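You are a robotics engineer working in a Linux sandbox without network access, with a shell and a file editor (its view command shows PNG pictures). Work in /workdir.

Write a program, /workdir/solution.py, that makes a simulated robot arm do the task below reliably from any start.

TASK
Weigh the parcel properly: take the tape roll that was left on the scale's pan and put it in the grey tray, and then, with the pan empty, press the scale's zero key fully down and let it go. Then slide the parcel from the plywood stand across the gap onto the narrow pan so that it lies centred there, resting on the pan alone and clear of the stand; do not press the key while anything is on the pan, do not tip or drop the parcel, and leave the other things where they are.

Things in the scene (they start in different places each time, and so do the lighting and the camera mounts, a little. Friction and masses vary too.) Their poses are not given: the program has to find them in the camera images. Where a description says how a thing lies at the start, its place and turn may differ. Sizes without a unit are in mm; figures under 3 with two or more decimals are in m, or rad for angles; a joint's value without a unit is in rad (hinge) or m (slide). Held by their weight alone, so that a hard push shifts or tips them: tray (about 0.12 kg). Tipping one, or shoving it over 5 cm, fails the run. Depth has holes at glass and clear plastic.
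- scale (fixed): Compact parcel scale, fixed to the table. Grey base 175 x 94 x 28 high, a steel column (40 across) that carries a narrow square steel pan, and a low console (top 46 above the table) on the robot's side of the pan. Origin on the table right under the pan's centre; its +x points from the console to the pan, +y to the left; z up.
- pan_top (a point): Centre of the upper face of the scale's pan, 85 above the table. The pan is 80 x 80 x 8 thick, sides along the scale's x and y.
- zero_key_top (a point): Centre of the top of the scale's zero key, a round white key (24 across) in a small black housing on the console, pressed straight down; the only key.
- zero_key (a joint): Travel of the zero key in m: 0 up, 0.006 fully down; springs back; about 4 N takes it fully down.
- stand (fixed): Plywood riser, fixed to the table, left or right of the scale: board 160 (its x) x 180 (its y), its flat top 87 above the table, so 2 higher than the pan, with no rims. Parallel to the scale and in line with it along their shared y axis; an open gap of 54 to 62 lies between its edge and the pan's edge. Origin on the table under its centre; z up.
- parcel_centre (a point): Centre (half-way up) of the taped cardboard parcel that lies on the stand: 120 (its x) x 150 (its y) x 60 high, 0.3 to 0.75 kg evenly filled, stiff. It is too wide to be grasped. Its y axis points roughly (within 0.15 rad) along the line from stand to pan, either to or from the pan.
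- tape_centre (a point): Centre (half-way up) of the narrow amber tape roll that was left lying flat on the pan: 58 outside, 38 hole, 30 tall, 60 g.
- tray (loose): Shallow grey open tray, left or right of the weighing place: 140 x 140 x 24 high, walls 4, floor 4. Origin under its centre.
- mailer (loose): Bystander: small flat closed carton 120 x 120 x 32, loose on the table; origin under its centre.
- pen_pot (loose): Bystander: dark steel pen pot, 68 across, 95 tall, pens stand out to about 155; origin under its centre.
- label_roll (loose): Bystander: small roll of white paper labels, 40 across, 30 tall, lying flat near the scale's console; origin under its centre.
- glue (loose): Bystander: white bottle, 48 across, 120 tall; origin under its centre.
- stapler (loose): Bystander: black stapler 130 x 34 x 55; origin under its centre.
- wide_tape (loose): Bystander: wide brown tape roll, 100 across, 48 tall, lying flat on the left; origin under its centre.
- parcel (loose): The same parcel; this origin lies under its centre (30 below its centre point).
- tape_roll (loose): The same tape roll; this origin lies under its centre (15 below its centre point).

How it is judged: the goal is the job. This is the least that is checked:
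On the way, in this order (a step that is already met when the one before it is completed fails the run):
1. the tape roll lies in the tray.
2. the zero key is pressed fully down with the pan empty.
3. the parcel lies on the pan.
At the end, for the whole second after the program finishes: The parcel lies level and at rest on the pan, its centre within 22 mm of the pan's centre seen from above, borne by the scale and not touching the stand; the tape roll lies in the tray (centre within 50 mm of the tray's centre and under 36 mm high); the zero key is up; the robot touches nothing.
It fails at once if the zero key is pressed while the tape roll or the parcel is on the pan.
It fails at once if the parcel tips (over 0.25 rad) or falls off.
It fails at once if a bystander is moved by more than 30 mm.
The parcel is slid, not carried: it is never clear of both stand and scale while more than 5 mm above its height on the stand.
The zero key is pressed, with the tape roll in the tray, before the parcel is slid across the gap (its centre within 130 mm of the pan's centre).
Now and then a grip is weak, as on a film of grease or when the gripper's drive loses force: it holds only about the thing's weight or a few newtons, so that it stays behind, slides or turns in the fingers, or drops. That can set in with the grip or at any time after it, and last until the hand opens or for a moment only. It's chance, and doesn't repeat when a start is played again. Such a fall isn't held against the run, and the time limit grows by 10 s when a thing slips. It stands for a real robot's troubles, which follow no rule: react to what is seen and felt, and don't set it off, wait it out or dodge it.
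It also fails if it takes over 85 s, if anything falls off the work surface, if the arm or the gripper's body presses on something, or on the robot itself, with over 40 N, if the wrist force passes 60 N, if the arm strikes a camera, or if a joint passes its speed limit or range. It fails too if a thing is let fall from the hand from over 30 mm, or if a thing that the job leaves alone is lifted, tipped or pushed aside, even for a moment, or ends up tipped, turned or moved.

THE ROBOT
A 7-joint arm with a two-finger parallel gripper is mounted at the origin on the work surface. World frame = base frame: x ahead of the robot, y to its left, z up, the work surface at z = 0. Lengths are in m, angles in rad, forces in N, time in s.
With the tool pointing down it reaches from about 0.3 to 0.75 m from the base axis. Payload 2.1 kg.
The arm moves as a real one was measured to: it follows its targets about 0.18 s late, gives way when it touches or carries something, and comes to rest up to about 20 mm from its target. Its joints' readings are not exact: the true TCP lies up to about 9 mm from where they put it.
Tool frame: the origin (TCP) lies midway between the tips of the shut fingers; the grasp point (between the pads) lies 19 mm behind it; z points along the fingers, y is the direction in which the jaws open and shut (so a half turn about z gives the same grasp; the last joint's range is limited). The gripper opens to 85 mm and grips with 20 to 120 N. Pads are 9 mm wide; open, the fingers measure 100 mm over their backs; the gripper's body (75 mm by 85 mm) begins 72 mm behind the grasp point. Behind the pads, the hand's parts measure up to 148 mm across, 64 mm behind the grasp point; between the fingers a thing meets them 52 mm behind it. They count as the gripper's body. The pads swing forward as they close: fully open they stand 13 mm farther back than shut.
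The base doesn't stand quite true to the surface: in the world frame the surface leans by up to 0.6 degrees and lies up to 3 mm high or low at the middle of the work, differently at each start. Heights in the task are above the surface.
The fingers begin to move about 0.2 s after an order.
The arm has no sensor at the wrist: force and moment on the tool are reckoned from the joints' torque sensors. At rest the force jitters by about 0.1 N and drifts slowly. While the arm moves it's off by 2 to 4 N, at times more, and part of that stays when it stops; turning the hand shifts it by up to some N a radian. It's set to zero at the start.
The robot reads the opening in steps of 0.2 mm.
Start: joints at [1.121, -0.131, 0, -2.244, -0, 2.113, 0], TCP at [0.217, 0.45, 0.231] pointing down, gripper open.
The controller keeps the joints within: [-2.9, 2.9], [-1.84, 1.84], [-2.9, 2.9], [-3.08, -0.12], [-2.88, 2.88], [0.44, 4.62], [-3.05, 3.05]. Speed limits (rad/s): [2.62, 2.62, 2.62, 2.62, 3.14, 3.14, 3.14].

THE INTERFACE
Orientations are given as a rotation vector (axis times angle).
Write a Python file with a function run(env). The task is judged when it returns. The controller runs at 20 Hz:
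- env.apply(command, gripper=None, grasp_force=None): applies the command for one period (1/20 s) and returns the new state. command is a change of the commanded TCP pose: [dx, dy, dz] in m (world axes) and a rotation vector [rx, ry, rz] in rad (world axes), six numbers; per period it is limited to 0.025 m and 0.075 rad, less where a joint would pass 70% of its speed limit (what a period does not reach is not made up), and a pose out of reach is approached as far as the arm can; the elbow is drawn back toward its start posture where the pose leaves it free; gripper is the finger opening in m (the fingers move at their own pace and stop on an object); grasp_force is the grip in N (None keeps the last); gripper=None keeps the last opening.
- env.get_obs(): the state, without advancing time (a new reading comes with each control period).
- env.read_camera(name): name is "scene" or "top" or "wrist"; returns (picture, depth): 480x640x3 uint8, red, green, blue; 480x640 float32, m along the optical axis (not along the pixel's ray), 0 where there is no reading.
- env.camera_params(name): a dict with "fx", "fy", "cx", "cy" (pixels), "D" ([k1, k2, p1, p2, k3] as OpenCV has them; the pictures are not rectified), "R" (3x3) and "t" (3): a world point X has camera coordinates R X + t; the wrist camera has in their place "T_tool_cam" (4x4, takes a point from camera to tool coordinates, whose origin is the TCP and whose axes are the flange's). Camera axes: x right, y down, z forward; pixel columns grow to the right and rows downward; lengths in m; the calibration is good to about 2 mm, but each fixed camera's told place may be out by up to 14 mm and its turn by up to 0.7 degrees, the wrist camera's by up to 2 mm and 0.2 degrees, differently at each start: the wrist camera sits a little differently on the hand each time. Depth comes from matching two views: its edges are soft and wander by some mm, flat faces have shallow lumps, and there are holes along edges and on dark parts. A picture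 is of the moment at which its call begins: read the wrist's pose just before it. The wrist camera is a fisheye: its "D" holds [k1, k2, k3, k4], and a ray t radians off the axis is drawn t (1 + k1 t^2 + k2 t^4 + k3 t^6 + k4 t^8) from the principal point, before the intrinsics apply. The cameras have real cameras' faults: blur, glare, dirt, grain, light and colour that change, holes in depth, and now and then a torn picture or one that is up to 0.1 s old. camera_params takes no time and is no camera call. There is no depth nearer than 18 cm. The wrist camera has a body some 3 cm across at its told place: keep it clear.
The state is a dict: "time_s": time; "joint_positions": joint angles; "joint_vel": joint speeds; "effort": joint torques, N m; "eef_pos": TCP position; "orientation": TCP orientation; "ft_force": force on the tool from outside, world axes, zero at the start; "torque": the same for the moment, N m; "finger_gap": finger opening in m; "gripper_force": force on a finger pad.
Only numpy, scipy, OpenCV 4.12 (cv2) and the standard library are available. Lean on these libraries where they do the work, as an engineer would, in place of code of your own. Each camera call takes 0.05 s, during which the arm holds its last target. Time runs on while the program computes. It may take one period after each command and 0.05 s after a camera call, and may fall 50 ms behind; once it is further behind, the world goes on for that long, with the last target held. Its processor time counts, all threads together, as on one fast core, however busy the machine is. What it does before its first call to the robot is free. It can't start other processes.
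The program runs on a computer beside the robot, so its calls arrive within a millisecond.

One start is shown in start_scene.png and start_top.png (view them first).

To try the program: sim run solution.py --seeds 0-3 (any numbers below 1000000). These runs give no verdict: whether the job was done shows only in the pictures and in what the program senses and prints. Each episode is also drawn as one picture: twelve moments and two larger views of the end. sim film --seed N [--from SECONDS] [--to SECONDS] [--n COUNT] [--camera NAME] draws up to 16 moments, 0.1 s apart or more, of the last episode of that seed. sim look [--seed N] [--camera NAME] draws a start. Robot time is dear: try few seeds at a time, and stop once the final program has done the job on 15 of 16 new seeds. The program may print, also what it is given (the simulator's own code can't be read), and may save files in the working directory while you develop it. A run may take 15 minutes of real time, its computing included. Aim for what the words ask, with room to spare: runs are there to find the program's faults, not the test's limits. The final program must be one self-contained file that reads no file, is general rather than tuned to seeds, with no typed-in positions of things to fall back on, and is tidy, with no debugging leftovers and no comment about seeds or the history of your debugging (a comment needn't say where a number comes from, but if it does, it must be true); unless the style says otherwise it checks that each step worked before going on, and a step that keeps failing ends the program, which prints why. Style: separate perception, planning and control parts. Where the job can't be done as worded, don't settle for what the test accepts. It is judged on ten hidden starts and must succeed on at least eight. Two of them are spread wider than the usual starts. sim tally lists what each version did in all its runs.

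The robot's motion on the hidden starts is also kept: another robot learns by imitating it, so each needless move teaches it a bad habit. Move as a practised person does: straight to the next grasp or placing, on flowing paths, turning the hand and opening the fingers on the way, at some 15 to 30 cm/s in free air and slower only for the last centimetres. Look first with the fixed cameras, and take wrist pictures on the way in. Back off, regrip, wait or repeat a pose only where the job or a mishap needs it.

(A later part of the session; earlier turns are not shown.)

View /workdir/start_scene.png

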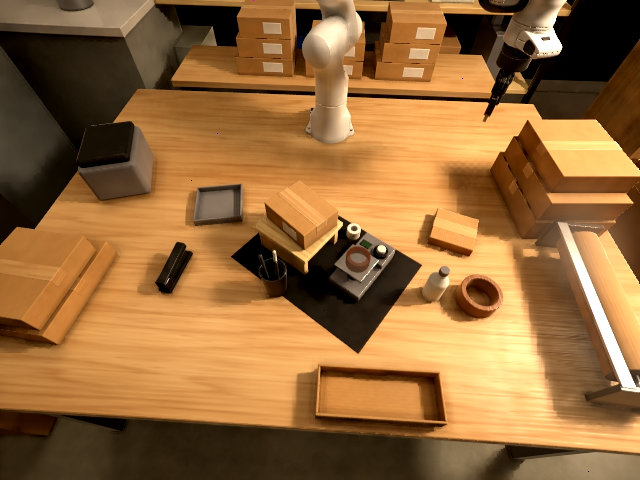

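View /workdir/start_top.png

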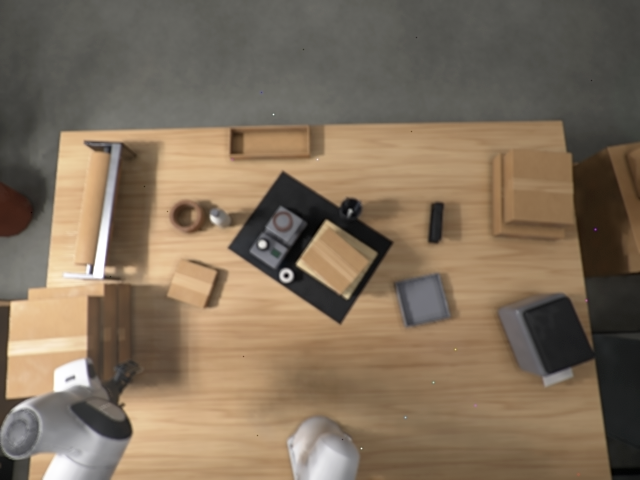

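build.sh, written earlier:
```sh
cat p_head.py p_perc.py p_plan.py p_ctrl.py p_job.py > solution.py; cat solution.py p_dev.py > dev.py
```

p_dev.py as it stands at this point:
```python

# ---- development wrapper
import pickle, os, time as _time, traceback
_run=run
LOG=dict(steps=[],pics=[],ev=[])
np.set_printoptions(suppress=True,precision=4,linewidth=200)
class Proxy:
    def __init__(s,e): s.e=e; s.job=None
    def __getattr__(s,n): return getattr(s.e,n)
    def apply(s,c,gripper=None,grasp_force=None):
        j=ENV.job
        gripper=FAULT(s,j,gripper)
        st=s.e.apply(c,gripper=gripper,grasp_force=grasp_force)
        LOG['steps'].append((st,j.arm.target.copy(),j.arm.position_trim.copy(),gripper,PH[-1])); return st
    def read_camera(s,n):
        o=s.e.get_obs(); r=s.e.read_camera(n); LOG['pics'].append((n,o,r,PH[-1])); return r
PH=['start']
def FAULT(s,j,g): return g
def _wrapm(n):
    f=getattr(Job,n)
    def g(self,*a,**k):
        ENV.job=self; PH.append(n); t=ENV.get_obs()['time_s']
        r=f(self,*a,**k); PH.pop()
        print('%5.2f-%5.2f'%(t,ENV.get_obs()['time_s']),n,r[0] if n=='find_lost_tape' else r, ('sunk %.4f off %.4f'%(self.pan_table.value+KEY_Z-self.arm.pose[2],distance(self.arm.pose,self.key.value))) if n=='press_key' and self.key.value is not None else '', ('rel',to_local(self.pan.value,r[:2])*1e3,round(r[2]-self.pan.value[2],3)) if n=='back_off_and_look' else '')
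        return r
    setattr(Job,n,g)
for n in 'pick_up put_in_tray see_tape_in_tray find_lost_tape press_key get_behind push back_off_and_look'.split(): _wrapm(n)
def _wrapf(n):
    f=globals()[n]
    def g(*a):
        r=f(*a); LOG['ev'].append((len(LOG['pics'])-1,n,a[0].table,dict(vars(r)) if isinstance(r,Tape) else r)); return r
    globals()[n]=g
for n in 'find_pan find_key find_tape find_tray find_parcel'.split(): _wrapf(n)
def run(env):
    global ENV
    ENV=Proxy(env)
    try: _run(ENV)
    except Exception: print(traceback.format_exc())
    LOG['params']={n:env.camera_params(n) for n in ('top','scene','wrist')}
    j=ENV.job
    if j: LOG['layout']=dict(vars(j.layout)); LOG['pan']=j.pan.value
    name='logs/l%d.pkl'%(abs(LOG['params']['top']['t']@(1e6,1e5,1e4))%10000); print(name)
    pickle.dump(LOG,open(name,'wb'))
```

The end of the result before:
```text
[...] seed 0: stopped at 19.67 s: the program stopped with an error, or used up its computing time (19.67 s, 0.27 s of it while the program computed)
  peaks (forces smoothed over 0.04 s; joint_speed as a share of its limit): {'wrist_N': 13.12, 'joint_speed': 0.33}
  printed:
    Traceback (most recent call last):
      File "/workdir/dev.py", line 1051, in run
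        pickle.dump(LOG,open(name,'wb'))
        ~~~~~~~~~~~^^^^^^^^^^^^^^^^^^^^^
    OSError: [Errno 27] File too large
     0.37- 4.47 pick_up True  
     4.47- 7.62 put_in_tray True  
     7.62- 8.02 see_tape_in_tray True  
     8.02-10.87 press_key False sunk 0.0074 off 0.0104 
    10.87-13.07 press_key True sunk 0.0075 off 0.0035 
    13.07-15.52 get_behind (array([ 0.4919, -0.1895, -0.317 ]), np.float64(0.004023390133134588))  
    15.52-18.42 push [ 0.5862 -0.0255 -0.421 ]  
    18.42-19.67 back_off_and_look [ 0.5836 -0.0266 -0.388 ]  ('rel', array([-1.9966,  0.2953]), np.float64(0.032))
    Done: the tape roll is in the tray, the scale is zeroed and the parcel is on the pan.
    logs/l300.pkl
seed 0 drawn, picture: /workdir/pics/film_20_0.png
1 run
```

```bash
cd /workdir; wc -l p_*.py; ls -la logs; rm logs/*; python3 - <<'E'
s=open('p_dev.py').read()
s=s.replace("    pickle.dump(LOG,","    LOG['pics']=[(n,o,(cv2.imencode('.jpg',r[0],[1,93])[1],cv2.imencode('.png',(r[1]*4000).astype('u2'))[1]),p) for n,o,r,p in LOG['pics']]\n    pickle.dump(LOG,")
open('p_dev.py','w').write(s)
E
cat > lg.py <<'E'
import pickle,sys,cv2,numpy as np
from scipy.spatial.transform import Rotation as Rot
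np.set_printoptions(suppress=True,precision=1,linewidth=200,sign=' ',floatmode='fixed')
d=pickle.load(open(f'logs/l{sys.argv[1]}.pkl','rb')); t0,t1=float(sys.argv[2]),float(sys.argv[3]); st=int(sys.argv[4]) if len(sys.argv)>4 else 2
rows=[]
T=np.array([s[0]['time_s'] for s in d['steps']]); C=np.array([s[1] for s in d['steps']])
for s,tg,trim,g,ph in d['steps'][::st]:
    due=np.array([np.interp(s['time_s']-.15,T,C[:,i]) for i in range(3)])
    rows.append((s['time_s'],f"{ph[:6]} tg{tg[:3]*1e3} p{s['eef_pos']*1e3} e{(s['eef_pos']-due)*1e3} trim{trim*1e3} F{s['ft_force']} g{s['finger_gap']*1e3:.0f}/{s['gripper_force']:.0f}"))
for i,n,tab,r in d['ev']:
    if isinstance(r,dict): r=np.r_[r['xy'],r['support'],r['score']]
    rows.append((d['pics'][i][1]['time_s'],f"     #{i} {n} tab {tab*1e3:.1f} {None if r is None else r*1e3}"))
for t,r in sorted(rows,key=lambda r:r[0]):
    if t0<=t<=t1: print('%.2f'%t,r)
E
sh build.sh; sim run dev.py --seeds 0
```

View /workdir/pics/film_20_0.png

```text
  169 p_coarse.py
  109 p_ctrl.py
   43 p_dev.py
   37 p_ex.py
   65 p_head.py
  299 p_job.py
  391 p_perc.py
  144 p_plan.py
 1257 total
total 65544
drwxr-xr-x 2 agent agent     4096 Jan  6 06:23 .
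drwxr-xr-x 6 agent agent     4096 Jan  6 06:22 ..
-rw-r--r-- 1 agent agent 67108864 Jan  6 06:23 l300.pkl
seed 0: ran (20.99 s, 0.44 s of it while the program computed)
  peaks (forces smoothed over 0.04 s; joint_speed as a share of its limit): {'wrist_N': 12.26, 'joint_speed': 0.34}
  printed:
     0.29- 4.39 pick_up True  
     4.39- 7.49 put_in_tray True  
     7.49- 7.89 see_tape_in_tray True  
     7.89-10.69 press_key False sunk 0.0077 off 0.0091 
    10.69-12.89 press_key True sunk 0.0073 off 0.0038 
    12.89-15.34 get_behind (array([ 0.4917, -0.1895, -0.317 ]), np.float64(0.0040191067948371))  
    15.34-18.24 push [ 0.5855 -0.0243 -0.4204]  
    18.24-19.49 back_off_and_look [ 0.5811 -0.0247 -0.3874]  ('rel', array([-4.6981,  0.1497]), np.float64(0.033))
    Done: the tape roll is in the tray, the scale is zeroed and the parcel is on the pan.
    logs/l300.pkl
seed 0 drawn, picture: /workdir/pics/film_21_0.png
1 run
```

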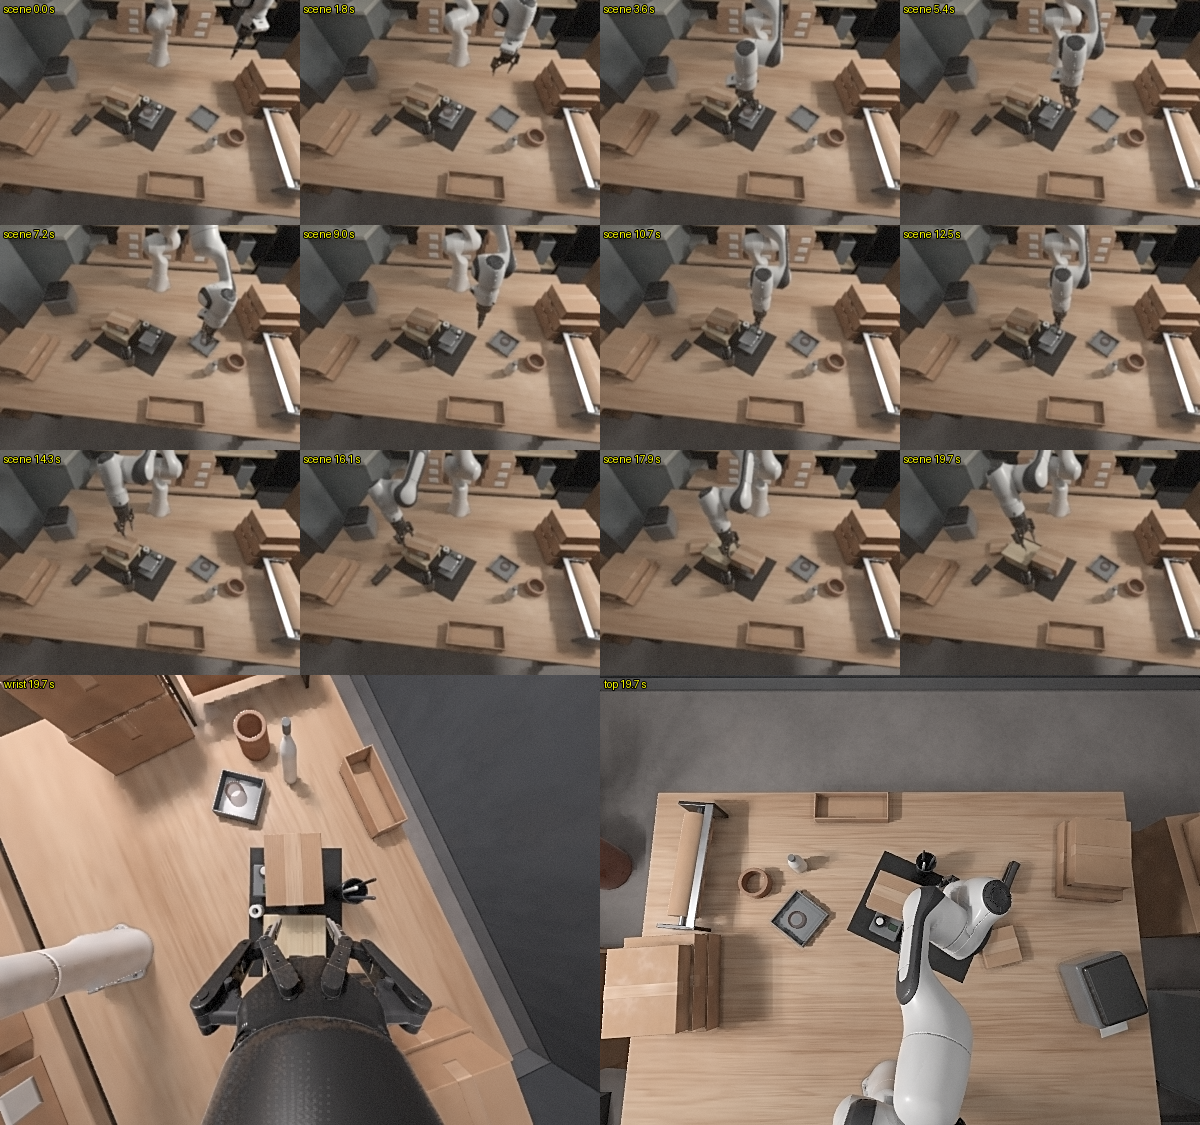

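```bash
cd /workdir; python3 lg.py 300 2.3 11 2;  python3 lg.py 300 14 19.5 2
```

```text
2.34      #2 find_pan tab 11.7 None
2.34      #2 find_tape tab 11.7 None
2.44 pick_u tg[ 503.6   89.5  188.2] p[ 467.2  118.4  187.7] e[-13.7   0.4   1.6] trim[ 2.6 -3.1  0.5] F[ 4.2 -4.6 -1.0] g85/0
2.54 pick_u tg[ 518.6   70.6  188.2] p[ 481.0  100.9  186.0] e[-15.1   1.9  -0.5] trim[ 3.0 -3.1  0.4] F[ 3.1 -4.2 -1.3] g85/0
2.54      #3 find_pan tab 11.1 None
2.54      #3 find_tape tab 11.1 None
2.69 pick_u tg[ 541.3   42.1  186.2] p[ 505.5   73.6  187.2] e[-13.2   3.1  -1.0] trim[ 3.4 -3.1  0.5] F[ 3.2 -5.7 -1.1] g85/0
2.74      #4 find_pan tab 10.3 None
2.74      #4 find_tape tab 10.3 None
2.84 pick_u tg[ 563.9   13.7  183.0] p[ 530.0   45.6  187.4] e[-11.2   3.5   1.2] trim[ 3.8 -3.2  0.5] F[ 3.9 -7.3 -0.6] g85/0
2.94 pick_u tg[577.4  -3.3 179.7] p[ 545.0   27.3  185.7] e[-11.4   4.1   1.6] trim[ 4.1 -3.3  0.4] F[ 5.2 -5.3  0.2] g85/0
2.94      #5 find_pan tab 9.1 [ 587.7  -24.9 -420.0]
2.94      #5 find_tape tab 9.1 [ 588.2  -31.4   85.0 1208.3]
3.09 pick_u tg[587.1 -24.7 163.3] p[567.0  -0.7 181.4] e[-10.4   2.6   1.7] trim[ 4.5 -3.3  0.3] F[ 5.2 -6.6 -0.9] g85/0
3.14      #6 find_pan tab 8.4 [ 586.9  -26.7 -420.0]
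3.14      #6 find_tape tab 8.4 [ 588.2  -29.4   85.0 1012.9]
3.24 pick_u tg[588.4 -28.6 137.8] p[579.6 -23.4 168.7] e[-7.5  1.3  5.4] trim[ 5.1 -3.4  0.1] F[ 4.6 -8.8  0.9] g85/0
3.34 pick_u tg[588.3 -29.0 128.9] p[582.3 -32.7 154.8] e[-5.9 -4.7  9.1] trim[ 6.1 -3.4 -0.2] F[ 3.2 -8.4  0.2] g85/0
3.34      #7 find_pan tab 8.0 [ 586.9  -26.7 -420.0]
3.34      #7 find_tape tab 8.0 [ 588.2  -29.4   85.0 1023.7]
3.49 pick_u tg[588.2 -29.3 117.8] p[584.6 -36.0 132.0] e[-3.7 -7.0  3.0] trim[ 6.9 -2.5 -0.5] F[ 1.3 -6.8 -0.4] g85/0
3.59 pick_u tg[588.2 -29.3 110.6] p[585.9 -34.3 121.0] e[-2.4 -5.1 -0.4] trim[ 7.6 -1.1 -0.7] F[ 2.5 -6.3 -1.3] g85/0
3.69 pick_u tg[588.2 -29.4 103.5] p[587.3 -32.2 112.9] e[-0.9 -2.9 -1.3] trim[ 8.1 -0.1 -0.6] F[ 2.5 -7.3 -1.8] g85/0
3.79 pick_u tg[588.2 -29.4  97.8] p[588.7 -30.6 106.7] e[ 0.5 -1.3 -0.3] trim[ 8.2  0.4 -0.5] F[ 2.9 -7.8 -1.5] g85/0
3.89 pick_u tg[588.2 -29.4  96.5] p[589.9 -29.9 101.3] e[ 1.7 -0.5  1.2] trim[ 8.0  0.7 -0.5] F[ 3.1 -8.1 -1.0] g85/0
3.99 pick_u tg[588.2 -29.4  96.5] p[590.6 -29.8  97.0] e[ 2.4 -0.4  0.5] trim[ 7.6  0.8 -0.7] F[ 2.3 -7.3 -0.6] g85/0
4.09 pick_u tg[588.2 -29.4  96.5] p[590.8 -29.7  94.8] e[ 2.7 -0.3 -1.7] trim[ 7.0  0.9 -0.6] F[ 2.4 -6.5 -0.9] g85/0
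4.19 pick_u tg[588.2 -29.4  96.5] p[591.2 -29.4  94.4] e[ 3.0 -0.0 -2.1] trim[ 6.3  0.9 -0.2] F[ 2.6 -6.7 -0.9] g79/0
4.29 pick_u tg[588.2 -29.4  96.5] p[591.4 -29.1  94.0] e[ 3.2  0.3 -2.5] trim[ 5.5  0.9  0.4] F[ 3.1 -6.9 -0.8] g64/0
4.39 pick_u tg[588.2 -29.4  96.5] p[592.6 -28.7  95.7] e[ 4.4  0.7 -0.8] trim[ 4.7  0.8  1.0] F[ 2.2 -7.1 -1.4] g55/45
4.49 put_in tg[588.2 -29.3 100.0] p[592.6 -28.2  95.9] e[ 4.4  1.2 -0.6] trim[ 3.6  0.6  1.1] F[ 2.8 -7.3 -2.1] g55/45
4.59 put_in tg[588.1 -28.7 110.5] p[592.4 -27.7  95.5] e[ 4.2  1.7 -2.3] trim[ 2.5  0.3  1.3] F[ 2.7 -7.5 -1.9] g55/45
4.69 put_in tg[587.5 -25.2 126.7] p[592.9 -27.1  96.7] e[ 4.7  2.0 -7.7] trim[ 1.6 -0.1  1.6] F[ 2.5 -7.5 -2.6] g55/45
4.79 put_in tg[585.7 -14.1 136.5] p[594.2 -26.1 103.3] e[  6.3   1.6 -14.9] trim[ 0.6 -0.4  2.3] F[ 2.5 -8.2 -3.6] g55/45
4.89 put_in tg[ 582.4    5.6  139.2] p[593.6 -21.5 115.5] e[  6.8  -0.7 -17.2] trim[-0.6 -0.5  3.2] F[ 3.1 -8.4 -2.6] g55/45
4.99 put_in tg[ 578.3   30.9  138.7] p[592.4 -10.2 128.8] e[ 8.2 -5.0 -9.7] trim[-1.6 -0.5  4.4] F[ 2.8 -9.5 -1.6] g55/45
5.09 put_in tg[ 574.0   56.7  136.8] p[ 590.0    9.3  137.6] e[ 9.6 -8.6 -1.5] trim[-2.5 -0.3  5.2] F[  3.2 -10.0  -0.6] g55/45
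5.19 put_in tg[ 569.8   82.3  132.7] p[ 585.3   36.1  140.2] e[ 9.2 -7.7  2.2] trim[-3.4 -0.2  5.2] F[  1.9 -11.0   1.1] g55/45
5.29 put_in tg[ 565.6  107.7  127.3] p[ 577.7   65.7  137.7] e[ 5.8 -3.8  2.7] trim[-4.1 -0.1  5.0] F[ 3.5 -8.6 -1.0] g55/45
5.39 put_in tg[ 561.4  133.0  121.7] p[ 568.7   94.1  133.0] e[ 1.0 -0.9  2.9] trim[-4.4 -0.1  4.8] F[ 3.7 -8.1 -1.4] g55/45
5.39      #8 find_tray tab 3.4 [ 536.5  313.6 -667.0]
5.54 put_in tg[ 556.8  179.3  110.1] p[ 556.9  130.9  126.9] e[-4.5 -2.2  5.2] trim[-4.3 -0.1  4.6] F[ 2.6 -9.7 -2.4] g55/45
5.59      #9 find_tray tab 6.6 [ 535.6  302.9 -650.0]
5.69 put_in tg[ 550.7  215.0  102.1] p[ 548.7  167.6  119.8] e[ -8.1 -11.7   9.6] trim[-4.0 -0.0  4.2] F[  2.1 -11.0  -1.8] g55/45
5.79 put_in tg[ 546.5  238.8   96.8] p[ 541.5  194.2  112.1] e[-11.4 -10.0   7.6] trim[-3.3  0.1  3.6] F[ 2.3 -9.4 -2.1] g55/45
5.79      #10 find_tray tab 7.8 [ 535.6  302.9 -650.0]
5.94 put_in tg[ 540.3  275.0   88.3] p[ 531.8  231.1  101.2] e[-14.7  -7.7   4.3] trim[-2.3  0.2  3.1] F[  2.2 -11.1  -2.5] g55/45
5.99      #11 find_tray tab 9.2 [ 537.4  305.3 -650.0]
6.09 put_in tg[ 536.4  297.9   73.7] p[ 526.1  264.6   92.7] e[-14.2 -10.4   4.4] trim[-0.9  0.3  2.8] F[ 1.4 -8.4 -3.8] g55/45
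6.19 put_in tg[ 535.7  302.3   55.5] p[ 523.4  284.0   86.2] e[-14.1  -7.5   7.1] trim[ 0.6  0.6  2.6] F[  1.8 -10.5  -0.6] g55/45
6.19      #12 find_tray tab 9.3 [ 537.4  305.3 -650.0]
6.34 put_in tg[ 536.7  304.4   38.9] p[ 522.4  301.2   67.9] e[-13.3  -1.1  12.4] trim[ 2.7  0.9  2.2] F[ 1.3 -8.3 -1.3] g55/45
6.44 put_in tg[ 537.0  304.8   33.1] p[ 524.1  303.6   52.3] e[-12.4  -0.4   9.5] trim[ 5.0  1.0  1.6] F[  1.1 -10.3  -1.2] g55/45
6.54 put_in tg[ 537.2  305.0   27.3] p[ 526.6  303.9   38.5] e[-10.3  -0.7   2.5] trim[ 6.2  1.0  1.4] F[  0.5 -10.7  -1.5] g55/45
6.64 put_in tg[ 537.3  305.1   21.4] p[ 529.2  304.3   28.9] e[-7.9 -0.6 -1.4] trim[ 6.2  1.0  1.4] F[ 0.4 -9.8 -1.2] g55/45
6.74 put_in tg[ 537.3  305.2   16.5] p[ 531.0  304.7   22.7] e[-6.2 -0.3 -1.7] trim[ 6.2  1.0  1.4] F[ 0.4 -9.1 -1.5] g55/45
6.84 put_in tg[ 537.3  305.2   15.3] p[ 531.9  305.1   18.4] e[-5.4 -0.1 -0.1] trim[ 6.2  1.0  1.4] F[-0.2 -9.3 -2.4] g55/45
6.94 put_in tg[ 537.3  305.2   15.3] p[ 532.6  305.3   15.9] e[-4.8  0.1  0.7] trim[ 6.2  1.0  1.4] F[-0.7 -9.1  1.5] g55/45
7.04 put_in tg[ 537.3  305.2   15.3] p[ 533.3  305.7   16.4] e[-4.0  0.5  1.1] trim[ 6.2  1.0  1.4] F[-0.5 -9.3 -1.5] g55/45
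7.14 put_in tg[ 537.3  305.2   15.3] p[ 533.2  305.7   16.1] e[-4.2  0.5  0.8] trim[ 6.2  1.0  1.4] F[-0.7 -9.0 -1.3] g55/45
7.24 put_in tg[ 537.3  305.2   15.3] p[ 533.2  305.7   16.1] e[-4.1  0.5  0.8] trim[ 6.2  1.0  1.4] F[-0.5 -9.0 -1.2] g55/45
7.34 put_in tg[ 537.3  305.2   15.3] p[ 533.2  305.7   16.0] e[-4.1  0.5  0.8] trim[ 6.2  1.0  1.4] F[-0.5 -9.0 -1.2] g55/45
7.44 put_in tg[ 537.3  305.2   15.3] p[ 533.2  305.6   16.0] e[-4.1  0.4  0.8] trim[ 6.2  1.0  1.4] F[-0.5 -9.2 -1.0] g61/0
7.54 see_ta tg[ 537.3  305.2   16.6] p[ 533.3  305.7   16.1] e[-4.0  0.4  0.8] trim[ 6.7  0.9  1.3] F[-0.2 -8.9 -0.9] g75/0
7.64 see_ta tg[ 537.3  305.2   23.1] p[ 533.6  305.7   16.3] e[-3.7  0.5  1.1] trim[ 7.7  0.8  1.1] F[-0.0 -8.8 -1.3] g75/0
7.74 see_ta tg[ 537.3  305.2   37.1] p[ 535.1  306.3   17.4] e[-2.2  1.1 -1.4] trim[ 8.6  0.7  1.0] F[ 0.1 -8.6 -2.0] g75/0
7.84 see_ta tg[ 537.3  304.5   58.1] p[ 539.0  308.0   21.1] e[ 1.6  2.8 -8.2] trim[ 8.9  0.4  1.1] F[ 0.9 -9.2 -1.8] g75/0
7.84      #13 find_tape tab 11.0 [  533.3   309.6     4.0  1283.5]
7.99 press_ tg[ 536.8  298.8   78.7] p[ 543.6  309.7   37.2] e[  6.3   5.3 -21.0] trim[ 8.3 -0.2  1.6] F[  1.0 -10.5  -1.7] g75/0
8.09 press_ tg[ 535.5  283.8   91.2] p[ 544.8  308.8   53.4] e[  7.7   6.2 -16.2] trim[ 7.3 -0.9  2.2] F[ 1.4 -8.6 -1.3] g75/0
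8.19 press_ tg[ 533.4  260.5  100.3] p[ 546.6  303.2   72.1] e[ 10.4  10.5 -13.6] trim[ 6.1 -1.3  2.7] F[ 1.2 -9.5 -0.7] g75/0
8.29 press_ tg[ 531.2  235.9  108.6] p[ 549.1  288.7   88.5] e[14.6 16.0 -7.4] trim[ 4.7 -1.6  3.3] F[ 0.0 -9.8  1.2] g75/0
8.39 press_ tg[ 529.1  211.3  116.8] p[ 550.0  265.1  100.2] e[17.6 16.9 -4.2] trim[ 3.1 -1.9  3.6] F[-0.6 -9.7 -0.1] g75/0
8.49 press_ tg[ 526.9  186.7  125.1] p[ 548.8  236.8  108.6] e[18.7 13.2 -4.1] trim[ 1.5 -2.1  3.8] F[  1.2 -10.5  -0.5] g75/0
8.59 press_ tg[ 524.8  162.1  133.4] p[ 545.9  208.4  116.1] e[17.9  9.4 -4.9] trim[-0.2 -2.3  4.0] F[ -0.1 -11.0  -2.2] g62/0
8.69 press_ tg[ 522.6  137.5  141.6] p[ 541.8  181.7  123.8] e[16.0  7.3 -5.4] trim[-1.7 -2.4  4.3] F[ -0.9 -11.1  -1.1] g47/0
8.69      #14 find_pan tab 10.2 None
8.69      #14 find_key tab 10.2 None
8.84 press_ tg[ 519.4  100.6  154.0] p[ 535.0  146.2  136.3] e[12.4  8.7 -5.4] trim[-3.0 -2.5  4.6] F[ -1.1 -10.4  -0.6] g24/0
8.89      #15 find_pan tab 10.1 None
8.89      #15 find_key tab 10.1 None
8.99 press_ tg[ 516.1   63.7  167.2] p[ 528.6  111.4  148.8] e[ 9.2 10.8 -5.2] trim[-4.1 -2.6  4.9] F[ -1.8 -12.2   0.1] g1/0
9.09 press_ tg[ 514.1   40.6  175.1] p[ 525.2   87.6  157.4] e[ 8.0 11.6 -5.3] trim[-4.9 -2.7  5.2] F[ -2.9 -10.8  -1.2] g0/0
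9.09      #16 find_pan tab 9.5 None
9.09      #16 find_key tab 9.5 None
9.24 press_ tg[ 512.0   16.7  178.0] p[ 520.3   49.4  171.0] e[ 6.2  8.8 -4.1] trim[-5.6 -2.9  5.5] F[ -2.7 -11.4   0.4] g0/0
9.29      #17 find_pan tab 8.7 [ 586.9  -26.7 -420.0]
9.29      #17 find_key tab 8.7 [ 518.7   28.9]
9.39 press_ tg[ 515.0   18.8  159.2] p[ 515.9   20.0  179.4] e[ 3.9  3.3  1.4] trim[-6.4 -3.1  5.9] F[ -2.2 -11.4  -1.0] g0/0
9.49 press_ tg[ 516.6   22.8  136.1] p[ 511.9   10.6  177.5] e[-1.4 -4.9 10.6] trim[-7.1 -3.4  5.7] F[ -1.8 -13.3  -0.7] g0/0
9.49      #18 find_pan tab 8.1 [ 586.1  -28.5 -420.0]
9.49      #18 find_key tab 8.1 [ 517.4   28.4]
9.64 press_ tg[ 517.1   26.3  102.3] p[ 507.5   14.0  158.2] e[-9.0 -8.9 22.1] trim[-6.5 -2.4  5.3] F[ -3.3 -13.0   0.7] g0/0
9.74 press_ tg[ 517.2   27.3   88.7] p[ 507.2   18.4  136.5] e[-9.7 -7.2 24.7] trim[-5.4 -1.5  4.8] F[ -2.6 -11.8  -0.2] g0/0
9.84 press_ tg[ 517.3   27.8   82.2] p[ 506.7   22.2  111.7] e[-10.4  -4.7  17.1] trim[-4.0 -0.6  4.3] F[ -2.1 -11.0   0.1] g0/0
9.94 press_ tg[ 517.3   28.1   78.6] p[ 506.7   24.7   92.1] e[-10.5  -2.8   7.5] trim[-3.1 -0.3  4.0] F[ -2.8 -12.0   0.2] g0/0
10.04 press_ tg[ 517.3   28.2   75.1] p[ 506.8   26.2   80.5] e[-10.5  -1.8   0.1] trim[-3.1 -0.3  4.0] F[ -4.3 -11.5  -1.2] g0/0
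10.14 press_ tg[ 517.4   28.3   71.6] p[ 506.9   26.7   75.8] e[-10.5  -1.5  -1.0] trim[-3.1 -0.3  4.0] F[ -2.8 -10.3   0.1] g0/0
10.24 press_ tg[ 517.4   28.4   68.1] p[ 507.4   26.6   74.9] e[-9.9 -1.7  1.6] trim[-3.1 -0.3  4.0] F[ -2.7 -10.8   0.4] g0/0
10.34 press_ tg[ 517.4   28.4   64.6] p[ 508.1   26.4   74.7] e[-9.2 -2.0  4.8] trim[-3.1 -0.3  4.0] F[ -2.8 -11.2   0.6] g0/0
10.44 press_ tg[ 517.4   28.4   61.1] p[ 508.4   26.3   73.4] e[-9.0 -2.1  7.1] trim[-3.1 -0.3  4.0] F[ -3.6 -10.9   1.8] g-0/1
10.54 press_ tg[ 517.4   28.4   57.6] p[ 508.5   26.3   71.5] e[-8.9 -2.1  8.6] trim[-3.1 -0.3  4.0] F[ -4.2 -10.8   2.6] g-0/1
10.64 press_ tg[ 517.4   28.4   54.0] p[ 508.5   26.3   69.2] e[-8.9 -2.1  9.8] trim[-3.1 -0.3  4.0] F[ -4.1 -11.3   3.9] g-0/2
10.74 press_ tg[ 508.5   26.4   69.3] p[ 508.7   26.3   68.0] e[-8.7 -2.1 12.2] trim[-3.1 -0.3  4.0] F[ -8.7 -11.0  11.2] g-0/5
10.74      #19 find_pan tab 8.4 None
10.74      #19 find_key tab 8.4 None
10.89 press_ tg[ 508.5   26.4   81.9] p[ 508.6   26.3   69.5] e[ 0.1 -0.1  0.2] trim[-3.1 -0.3  3.9] F[ -4.7 -10.3   3.8] g-0/2
10.94      #20 find_pan tab 8.6 None
10.94      #20 find_key tab 8.6 None
14.04 get_be tg[ 485.3 -159.2  192.0] p[ 490.2 -117.1  193.4] e[-1.5  1.4  1.8] trim[-1.1 -3.0  5.3] F[ -2.5 -10.0  -1.3] g51/0
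14.14 get_be tg[ 481.0 -186.3  192.2] p[ 482.5 -142.9  194.2] e[-4.9  2.7  2.3] trim[-1.0 -3.0  5.2] F[-2.8 -9.7 -1.9] g66/0
14.19      #25 find_parcel tab 4.6 None
14.29 get_be tg[ 474.7 -227.0  190.6] p[ 472.6 -180.7  195.6] e[-8.4  5.6  3.4] trim[-0.5 -3.1  4.9] F[ -3.1 -11.5  -2.2] g70/0
14.39 get_be tg[ 470.9 -251.2  189.1] p[ 468.0 -203.2  196.0] e[-8.8 10.2  4.5] trim[ 0.1 -3.1  4.6] F[ -2.4 -10.8  -1.8] g70/0
14.39      #26 find_parcel tab 5.3 [ 494.3 -188.3 -300.0]
14.54 get_be tg[ 467.2 -273.4  177.6] p[ 462.1 -239.7  194.6] e[-8.7 11.5  5.5] trim[ 0.9 -3.3  4.2] F[ -3.9 -11.8  -2.3] g70/0
14.59      #27 find_parcel tab 4.5 [ 491.7 -189.5 -317.0]
14.69 get_be tg[ 464.4 -278.4  156.9] p[ 458.8 -269.2  185.8] e[-8.4  4.2  8.2] trim[ 1.9 -3.5  3.7] F[ -2.2 -11.3  -3.3] g70/0
14.79 get_be tg[ 463.4 -279.0  146.7] p[ 457.2 -278.6  173.8] e[-8.3 -1.2 10.5] trim[ 3.3 -3.7  3.1] F[ -1.5 -11.9  -2.3] g70/0
14.79      #28 find_parcel tab 4.0 [ 491.7 -189.5 -317.0]
14.94 get_be tg[ 462.7 -279.4  131.5] p[ 455.5 -279.4  153.0] e[-7.9 -0.3  6.3] trim[ 4.7 -3.6  2.6] F[ -1.7 -11.1  -3.1] g70/0
14.99      #29 find_parcel tab 4.0 [ 491.7 -189.5 -317.0]
15.09 get_be tg[ 462.4 -279.5  116.1] p[ 459.2 -278.3  136.6] e[-3.5  1.1  5.2] trim[ 6.1 -3.5  2.3] F[ -2.8 -10.8  -1.4] g70/0
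15.19 get_be tg[ 462.3 -279.5  106.1] p[ 461.4 -278.1  127.5] e[-1.0  1.3  6.2] trim[ 6.7 -3.8  2.0] F[ -2.8 -11.0  -0.7] g70/0
15.29 get_be tg[ 462.3 -279.5   99.9] p[ 463.8 -279.0  118.0] e[ 1.4  0.5  6.9] trim[ 6.8 -4.0  1.6] F[ -1.7 -11.6  -1.6] g70/0
15.39 push tg[ 462.7 -278.3   98.7] p[ 464.9 -280.3  108.4] e[ 2.6 -0.8  6.5] trim[ 6.4 -4.1  0.9] F[ -2.5 -11.7  -2.9] g70/0
15.49 push tg[ 464.7 -272.1   98.6] p[ 464.9 -281.1  100.9] e[ 2.6 -1.6  2.2] trim[ 5.8 -3.8  0.2] F[ -3.5 -11.8  -2.9] g70/0
15.59 push tg[ 468.2 -262.7   98.6] p[ 465.3 -279.7   97.1] e[ 2.0 -3.6 -1.5] trim[ 5.2 -3.5 -0.0] F[ -2.6 -12.8  -3.2] g70/0
15.69 push tg[ 472.1 -253.6   98.4] p[ 468.2 -274.9   95.0] e[ 1.8 -7.5 -3.6] trim[ 4.8 -2.9  0.4] F[ -0.9 -11.4  -3.0] g70/0
15.79 push tg[ 476.4 -244.7   98.2] p[ 472.9 -267.0   92.9] e[ 2.8 -8.9 -5.5] trim[ 4.5 -2.2  1.3] F[ -1.7 -10.4  -3.8] g70/0
15.89 push tg[ 480.7 -235.9   98.0] p[ 478.3 -259.3   92.0] e[  4.0 -10.1  -6.3] trim[ 4.0 -1.6  2.5] F[ -5.2 -14.3  -1.6] g70/3
15.99 push tg[ 485.0 -227.0   97.8] p[ 481.4 -253.3   92.3] e[  2.8 -13.0  -5.9] trim[ 3.5 -0.8  3.7] F[ -4.3 -12.5  -3.7] g70/2
16.04      #30 find_parcel tab 4.4 [ 498.0 -176.0 -312.0]
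16.14 push tg[ 491.4 -213.7   97.5] p[ 485.5 -240.7   92.4] e[  0.5 -13.7  -5.5] trim[ 3.1  0.1  4.9] F[ -3.9 -12.6  -4.3] g70/1
16.24 push tg[ 495.7 -204.9   97.4] p[ 488.5 -231.6   92.4] e[ -0.8 -13.5  -5.2] trim[ 3.1  1.1  6.0] F[ -3.8 -13.2  -3.2] g70/1
16.24      #31 find_parcel tab 4.5 [ 505.4 -158.4 -333.3]
16.39 push tg[ 502.2 -191.6   97.1] p[ 494.0 -217.2   92.8] e[ -1.7 -12.3  -4.6] trim[ 3.3  2.1  7.0] F[ -5.1 -13.6  -4.1] g70/1
16.44      #32 find_parcel tab 4.6 [ 514.5 -139.6 -355.2]
16.54 push tg[ 510.7 -178.6   96.8] p[ 500.6 -202.4   93.8] e[ -1.6 -10.8  -3.2] trim[ 3.5  3.0  7.9] F[ -2.5 -12.3  -4.0] g70/1
16.64 push tg[ 517.0 -170.1   96.7] p[ 505.3 -193.1   95.2] e[ -2.2 -10.2  -1.7] trim[ 3.7  3.8  8.4] F[ -5.2 -12.1  -3.9] g70/1
16.64      #33 find_parcel tab 4.7 [ 525.3 -120.7 -376.5]
16.79 push tg[ 526.5 -157.3   96.6] p[ 514.2 -177.6   96.4] e[-2.9 -7.5 -0.3] trim[ 4.0  4.5  8.6] F[ -3.6 -12.4  -6.6] g70/1
16.84      #34 find_parcel tab 4.9 [ 538.6 -100.6 -396.1]
16.94 push tg[ 534.9 -144.5   96.8] p[ 523.3 -162.2   97.2] e[-3.2 -4.9  0.6] trim[ 4.3  5.0  8.7] F[ -2.7 -13.7  -5.3] g70/1
17.04 push tg[ 540.1 -135.8   96.9] p[ 528.4 -152.8   97.8] e[-3.7 -4.1  1.0] trim[ 4.7  5.4  8.5] F[ -3.5 -13.2  -3.1] g70/1
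17.04      #35 find_parcel tab 5.0 [ 550.7  -81.1 -407.8]
17.19 push tg[ 547.8 -122.9   97.2] p[ 535.6 -138.9   98.6] e[-4.5 -3.1  1.7] trim[ 5.1  5.6  8.3] F[ -3.4 -12.2  -4.7] g70/1
17.24      #36 find_parcel tab 5.1 [ 560.3  -62.9 -413.7]
17.34 push tg[ 553.4 -113.3   97.4] p[ 542.0 -125.2   99.5] e[-5.8 -2.3  2.3] trim[ 5.8  5.9  7.9] F[ -3.4 -13.7  -5.0] g70/1
17.44 push tg[ 555.9 -108.9   97.5] p[ 545.6 -116.8  100.0] e[-6.2 -0.8  2.7] trim[ 6.7  6.1  7.4] F[ -3.8 -14.9  -4.6] g70/1
17.54 push tg[ 558.4 -104.6   97.5] p[ 548.8 -110.1  100.6] e[-5.9  1.0  3.2] trim[ 7.7  6.1  6.8] F[ -4.1 -15.1  -5.9] g70/1
17.64 push tg[ 560.9 -100.3   97.6] p[ 550.9 -104.7  100.7] e[-6.3  2.0  3.2] trim[ 8.9  5.9  6.1] F[ -5.0 -14.7  -6.7] g70/1
17.74 push tg[562.1 -98.2  97.7] p[ 553.3 -100.5  100.7] e[-6.4  2.0  3.2] trim[ 10.2   5.6   5.3] F[ -6.3 -13.1  -5.2] g70/1
17.84 push tg[562.1 -98.2  97.7] p[555.7 -97.1 100.7] e[-5.9  1.9  3.0] trim[ 11.7   5.2   4.5] F[ -6.0 -11.8  -4.1] g70/1
17.94 push tg[562.1 -98.2  97.7] p[558.0 -95.4 100.6] e[-4.2  2.8  2.9] trim[ 13.0   4.8   3.8] F[ -5.6 -12.1  -3.1] g70/1
18.04 push tg[562.1 -98.2  97.7] p[559.7 -95.2 100.6] e[-2.4  3.0  3.0] trim[ 13.9   4.1   3.1] F[ -4.8 -11.9  -1.9] g70/1
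18.14 push tg[562.1 -98.2  97.7] p[561.2 -95.5 100.6] e[-1.0  2.7  2.9] trim[ 14.4   3.4   2.3] F[ -5.0 -11.6  -1.4] g70/1
18.24 push tg[562.1 -98.2  97.7] p[562.3 -95.8 100.4] e[ 0.2  2.4  2.8] trim[ 14.6   2.7   1.6] F[ -5.8 -12.0  -1.7] g70/1
18.34 back_o tg[ 560.7 -101.4   98.1] p[563.2 -96.0 100.1] e[ 1.1  2.2  2.5] trim[ 14.5   2.1   0.9] F[ -5.3 -12.9  -1.7] g70/1
18.44 back_o tg[ 556.6 -110.5  100.3] p[563.6 -96.4  99.6] e[ 2.0  2.9  1.8] trim[ 14.2   1.7   0.3] F[ -3.5 -11.5  -2.5] g70/0
18.54 back_o tg[ 554.2 -116.0  109.4] p[563.9 -98.7  99.2] e[ 4.9  6.6  0.5] trim[ 13.7   1.1   0.0] F[ -2.2 -10.2  -2.2] g70/0
18.64 back_o tg[ 554.0 -116.4  126.7] p[ 564.3 -104.6  100.3] e[ 9.4  9.7 -3.4] trim[12.5 -0.0  0.0] F[ -3.5 -10.2  -3.5] g70/0
18.74 back_o tg[ 554.0 -116.4  146.7] p[ 565.5 -110.4  105.2] e[ 11.5   6.0 -12.0] trim[10.7 -1.3  0.3] F[ -4.3 -10.8  -4.9] g70/0
18.84 back_o tg[ 554.0 -116.4  166.4] p[ 566.4 -113.6  117.4] e[ 12.4   2.9 -19.3] trim[ 8.9 -2.0  0.7] F[ -2.9 -11.0  -4.7] g70/0
18.94 back_o tg[ 554.0 -116.4  180.9] p[ 566.8 -115.0  136.7] e[ 12.8   1.5 -20.0] trim[ 7.2 -2.3  1.2] F[ -1.0 -12.0  -4.1] g70/0
19.04 back_o tg[ 554.0 -116.4  188.2] p[ 566.4 -115.2  158.7] e[ 12.4   1.2 -15.8] trim[ 5.3 -2.5  1.7] F[ -0.9 -12.3  -2.5] g70/0
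19.14 back_o tg[ 554.0 -116.4  189.7] p[ 564.7 -114.9  177.2] e[10.8  1.5 -8.4] trim[ 3.0 -2.8  2.4] F[ -2.0 -10.4  -1.8] g70/0
19.24 back_o tg[ 554.0 -116.4  189.7] p[ 562.6 -114.6  188.0] e[ 8.6  1.8 -1.4] trim[ 0.8 -3.1  3.0] F[-3.0 -9.1 -1.7] g70/0
19.34 back_o tg[ 554.0 -116.4  189.7] p[ 561.1 -114.8  191.6] e[ 7.1  1.6  2.0] trim[-1.2 -3.6  3.0] F[-3.3 -9.8 -3.1] g70/0
19.34      #37 find_parcel tab 4.1 [ 581.1  -24.7 -387.4]
19.39      #38 find_parcel tab 3.9 [ 580.3  -26.5 -387.4]
19.44      #39 find_parcel tab 4.1 [ 581.1  -24.7 -387.4]
```

```bash
cd /workdir; cat > idn.py <<'E'
import pickle,numpy as np,glob
from scipy.spatial.transform import Rotation as Rot
from scipy.ndimage import gaussian_filter1d as gf
np.set_printoptions(suppress=True,precision=4,linewidth=200)
DH=[(0,.333,0),(0,0,-np.pi/2),(0,.316,np.pi/2),(.0825,0,np.pi/2),(-.0825,.384,-np.pi/2),(0,0,np.pi/2),(.088,0,np.pi/2)]
def frames(q):
    T=np.eye(4);F=[]
    for (a,d,al),t in zip(DH,q):
        ca,sa,c,s=np.cos(al),np.sin(al),np.cos(t),np.sin(t)
        T=T@np.array([[c,-s,0,a],[s*ca,c*ca,-sa,-d*sa],[s*sa,c*sa,ca,d*ca],[0,0,0,1]]);F.append(T)
    return F
def jac(q,p):
    return np.array([np.r_[np.cross(T[:3,2],p-T[:3,3]),T[:3,2]] for T in frames(q)]).T
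runs=[]
for f in glob.glob('ex/*.pkl'):
    runs.append([(s,c,Rot.from_rotvec(r)) for s,c,r in pickle.load(open(f,'rb'))['log']])
if __name__=='__main__':
  for s,c,r in runs[0][::60]:
    T=frames(s['joint_positions'])[-1]; print(T[:3,:3].T@(s['eef_pos']-T[:3,3]),Rot.from_matrix(T[:3,:3].T@Rot.from_rotvec(s['orientation']).as_matrix()).as_rotvec())
  for s,c,r in runs[0][:150:3]:
    J=jac(s['joint_positions'],s['eef_pos']); e=np.r_[c-s['eef_pos'],(r*Rot.from_rotvec(s['orientation']).inv()).as_rotvec()]
    print('%.2f'%s['time_s'],(np.linalg.pinv(J)@e*1e3).round(0),(s['joint_vel']*1e3).round(0),s['joint_positions'][[2,4]].round(2))
E
python3 idn.py
```

```text
[-0.     -0.      0.2984] [ 0. -0.  0.]
[-0.      0.      0.2984] [-0. -0.  0.]
[-0.      0.      0.2984] [-0. -0.  0.]
[-0.      0.      0.2984] [-0. -0.  0.]
[-0.     -0.      0.2984] [ 0. -0. -0.]
0.62 [-0. -3. -0. -4. -0.  5.  1.] [ 1. -2.  1. -1.  1.  1. -1.] [-0. -0.]
0.77 [ -7. -11.  -5. -13.  -1.   6.  23.] [-1.  1.  2. -4. -1.  2. -0.] [-0.  0.]
0.92 [-19. -27. -12. -30.  -2.   8.  59.] [-53.  -0. -27. -23.   2.  -1. 162.] [-0.  0.]
1.07 [-28. -49. -18. -50.  -4.  11.  89.] [-128.  -15.  -62.  -60.   -1.   -3.  315.] [-0.01  0.  ]
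1.22 [-36. -67. -21. -65.  -8.  15. 115.] [-191.  -95.  -90. -127.    3.   -2.  443.] [-0.02 -0.  ]
1.37 [-44. -74. -24. -71. -13.  17. 138.] [-251. -161. -105. -169.   -0.    0.  555.] [-0.04 -0.  ]
1.52 [-54. -72. -25. -70. -19.  19. 156.] [-305. -181. -117. -181.  -27.   -1.  653.] [-0.05 -0.  ]
1.67 [-62. -65. -27. -63. -21.  20. 168.] [-360. -160. -124. -160.  -52.   -0.  732.] [-0.07 -0.01]
1.82 [-69. -54. -29. -52. -21.  20. 177.] [-408. -113. -132. -121.  -59.   10.  783.] [-0.09 -0.02]
1.97 [-74. -40. -30. -37. -20.  19. 183.] [-442.  -56. -134.  -61.  -53.   15.  817.] [-0.11 -0.02]
2.12 [-76. -23. -32. -20. -19.  18. 186.] [-461.   -3. -138.   -2.  -42.   19.  842.] [-0.13 -0.03]
2.27 [-76.   2. -32.   4. -16.  15. 187.] [-465.    1. -137.    1.  -26.   41.  854.] [-0.15 -0.04]
2.47 [-68.  50. -38.  52. -13.   7. 139.] [-344.   38. -135.   32.   -4.   37.  538.] [-0.18 -0.04]
2.62 [-69.  78. -36.  79.  -5.   3. 178.] [-417.  214. -155.  229.    3.   17.  781.] [-0.21 -0.04]
2.82 [-54.  94. -36.  99.  11.  -3. 163.] [-314.  317. -138.  320.    1.    3.  681.] [-0.23 -0.04]
3.02 [-39.  95. -34. 107.  34. -15. 131.] [-298.  363. -101.  369.    7.    5.  770.] [-0.26 -0.04]
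3.17 [-34.  93. -30. 111.  41. -26. 192.] [-267.  359.  -86.  386.  113.    3.  875.] [-0.27 -0.03]
3.37 [-24.  80. -24. 105.  43. -40. 129.] [-188.  298.  -46.  316.   98.  -25.  636.] [-0.29 -0.01]
3.52 [-19.  66. -19.  92.  39. -41.  87.] [-195.  276.  -11.  329.   89.  -75.  506.] [-0.29  0.01]
3.72 [-11.  42.  -9.  65.  31. -35.  50.] [-115.  170.    3.  210.   53.  -52.  306.] [-0.29  0.02]
3.87 [ -5.  22.  -2.  42.  26. -29.  22.] [-62.  92.   4. 113.  12. -33. 113.] [-0.29  0.03]
4.02 [ -3.  14.  -0.  32.  24. -26.  13.] [-80.  15.  79.  27.  -0. -13.  46.] [-0.29  0.03]
4.17 [ -4.  13.  -1.  30.  22. -24.  10.] [-82.   2.  98.   8.  -1.  -5.  22.] [-0.27  0.03]
4.32 [ -4.  13.  -1.  30.  19. -24.   9.] [-86.   0.  92.   3.  -1.   2.   8.] [-0.26  0.03]
4.47 [ -4.  12.  -1.  29.  17. -24.  10.] [-84.   0.  87.   1.  -0.   0.   4.] [-0.24  0.03]
4.62 [ -3.  12.  -1.  29.  14. -24.  11.] [-80.   1.  82.   2.   0.   0.   4.] [-0.23  0.03]
4.82 [-3. 18. -1. 18. 14. -6. 10.] [-59.   3.  60.   1.  -2.   4.   3.] [-0.22  0.03]
4.97 [-4. 32. -1. -7. 17. 36.  8.] [-71.  65.  75.   1.   1.  -3.   0.] [-0.21  0.03]
5.12 [ -4.  37.   0. -32.  21.  76.   6.] [-72. 168.  76. -69.  -1. 206.  -1.] [-0.2   0.03]
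5.32 [ -5.  30.   2. -32.  26.  75.   3.] [ -49.  207.   52. -114.    1.  289.    1.] [-0.18  0.03]
5.47 [ -6.  12.   2. -18.  27.  45.   2.] [ -63.  182.   69. -100.    2.  259.    1.] [-0.17  0.03]
5.62 [-6. -8.  2. -9. 25. 20.  3.] [-58.  73.  58. -14.   2.  68.   0.] [-0.16  0.03]
5.77 [ -5. -11.   1.  -9.  22.  17.   5.] [-49.   4.  51.  -1.   0.  18.   0.] [-0.16  0.03]
5.92 [ -4. -12.   1.  -9.  20.  16.   6.] [-50.   3.  47.  -2.  -2.   5.   1.] [-0.15  0.03]
6.07 [ -3. -12.   0.  -9.  18.  16.   7.] [-46.  -0.  49.   2.  -1.   1.   4.] [-0.14  0.03]
6.22 [ -3. -12.  -0.  -9.  16.  16.   8.] [-42.  -1.  44.   1.   1.   0.   4.] [-0.13  0.03]
6.42 [  0. -19.   1. -21.  12.  21.  13.] [-28.  -1.  29.  -2.   0.   1.   5.] [-0.13  0.03]
6.57 [ 11. -48.   4. -73.   6.  45.  29.] [ -5.  -8.  47. -38.  -0.  31.  52.] [-0.12  0.03]
6.72 [  21.  -80.    7. -122.   -2.   64.   44.] [  -1. -112.  122. -282.    0.  155.  129.] [-0.11  0.03]
6.92 [  23.  -90.    7. -131.  -12.   65.   50.] [  53. -225.  112. -433.   -6.  198.  164.] [-0.08  0.03]
7.07 [  17.  -71.    5. -104.  -15.   54.   43.] [  74. -248.   91. -423.   -5.  140.  167.] [-0.07  0.03]
7.22 [  5. -42.  -2. -51. -14.  33.  26.] [  31. -146.   61. -263.  -17.  106.   89.] [-0.05  0.02]
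7.37 [  2. -28.  -4. -28. -14.  24.  21.] [ -1. -43.  -2. -60.  -0.  25.   0.] [-0.05  0.02]
7.52 [  1. -26.  -4. -25. -14.  23.  21.] [-4. -2. -2. -1.  0.  3. -2.] [-0.05  0.02]
7.67 [  1. -26.  -4. -25. -14.  22.  21.] [-1. -0. -1. -2. -0. -1.  1.] [-0.05  0.02]
7.82 [  1. -26.  -4. -25. -14.  22.  21.] [ 0. -1.  2. -1.  1. -1. -2.] [-0.05  0.02]
7.97 [  1. -26.  -4. -25. -14.  22.  21.] [ 1.  1.  1. -1. -1. -0. -1.] [-0.05  0.02]
8.17 [  2. -39.  -4. -20. -15.   4.  22.] [ 1. -5. -2.  1. -5. -1.  3.] [-0.05  0.02]
8.32 [  2. -64.  -4.  -8. -17. -39.  24.] [  0. -86.   2.  -1.  -8.  -1.   6.] [-0.05  0.02]
8.47 [  1. -76.  -4.  10. -19. -80.  25.] [ -10. -235.   11.   19.  -14. -226.   12.] [-0.05  0.02]
```

```bash
cd /workdir; cat > idn2.py <<'E'
from idn import *
from scipy.optimize import least_squares
def ik(q,p,R):
    q=q.copy()
    for _ in range(3):
        T=frames(q)[-1]; x=T[:3,3]+.2984*T[:3,2]
        q+=np.linalg.pinv(jac(q,x))@np.r_[p-x,(R*Rot.from_matrix(T[:3,:3]).inv()).as_rotvec()]
    return q
for r in runs:
    T=np.array([s['time_s'] for s,_,_ in r]); Q=np.array([s['joint_positions'] for s,_,_ in r]); U=np.array([ik(s['joint_positions'],c,R) for s,c,R in r])
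    dt=.01; tt=np.arange(T[0]-.05,T[-1],dt)
    def sim(p,i):
        d,tau,c,g,t2=p
        kt=np.c_[T-.05,T-1e-6].ravel(); ku=np.c_[np.r_[U[0,i],U[:-1,i]],U[:,i]].ravel()
        u=np.interp(tt-d,kt,ku); q=Q[0,i]; v=0; out=[]
        for x in u:
            e=x-q-g; vv=(e-max(-c,min(c,e)))/tau; v+=(vv-v)*min(1,dt/t2); q+=v*dt; out.append(q)
        return np.interp(T,tt,out)
    for i in range(7):
        o=least_squares(lambda p:sim(p,i)-Q[:,i],[.02,.15,.015,0,.03],bounds=([-.05,.03,0,-.05,.011],[.2,.5,.06,.05,.2]),x_scale=[.01,.01,.003,.003,.01])
        print(i+1,o.x,'rms',np.sqrt(np.mean(o.fun**2)).round(4))
    print()
E
python3 idn2.py
```

```text
1 [-0.0194  0.1917  0.0035  0.007   0.1557] rms 0.0036
2 [ 0.1652  0.1056  0.0114 -0.0074  0.0179] rms 0.011
3 [-0.05    0.1975  0.004  -0.0118  0.0599] rms 0.0047
4 [0.0757 0.1919 0.0176 0.0039 0.0147] rms 0.01
5 [0.07   0.1189 0.0214 0.0072 0.0158] rms 0.0024
6 [ 0.0572  0.1347  0.0196 -0.0043  0.0622] rms 0.0063
7 [ 0.06    0.139   0.0253 -0.0084  0.048 ] rms 0.0064

1 [0.0669 0.1261 0.0108 0.014  0.0359] rms 0.0045
2 [ 0.1502  0.1416  0.0061 -0.0051  0.0111] rms 0.0113
3 [-0.05    0.1264  0.0077 -0.011   0.1319] rms 0.0041
4 [0.08   0.1853 0.0198 0.0056 0.0124] rms 0.0097
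5 [-0.0249  0.1978  0.0174  0.0117  0.0774] rms 0.0044
6 [ 0.1     0.1126  0.021  -0.007   0.0116] rms 0.0062
7 [ 0.0488  0.148   0.0215 -0.0055  0.0834] rms 0.0035

1 [-0.05    0.1832  0.0001  0.0045  0.1526] rms 0.0067
2 [ 0.1653  0.1136  0.0088 -0.0064  0.0111] rms 0.0111
3 [-0.05    0.2515  0.     -0.0083  0.011 ] rms 0.0108
4 [0.09   0.1643 0.0191 0.0058 0.0123] rms 0.0088
5 [ 0.0102  0.1451  0.0256 -0.0021  0.0596] rms 0.0039
6 [ 0.1032  0.1154  0.0184 -0.0077  0.011 ] rms 0.0063
7 [-0.0266  0.1913  0.0321 -0.0007  0.1008] rms 0.0049
```

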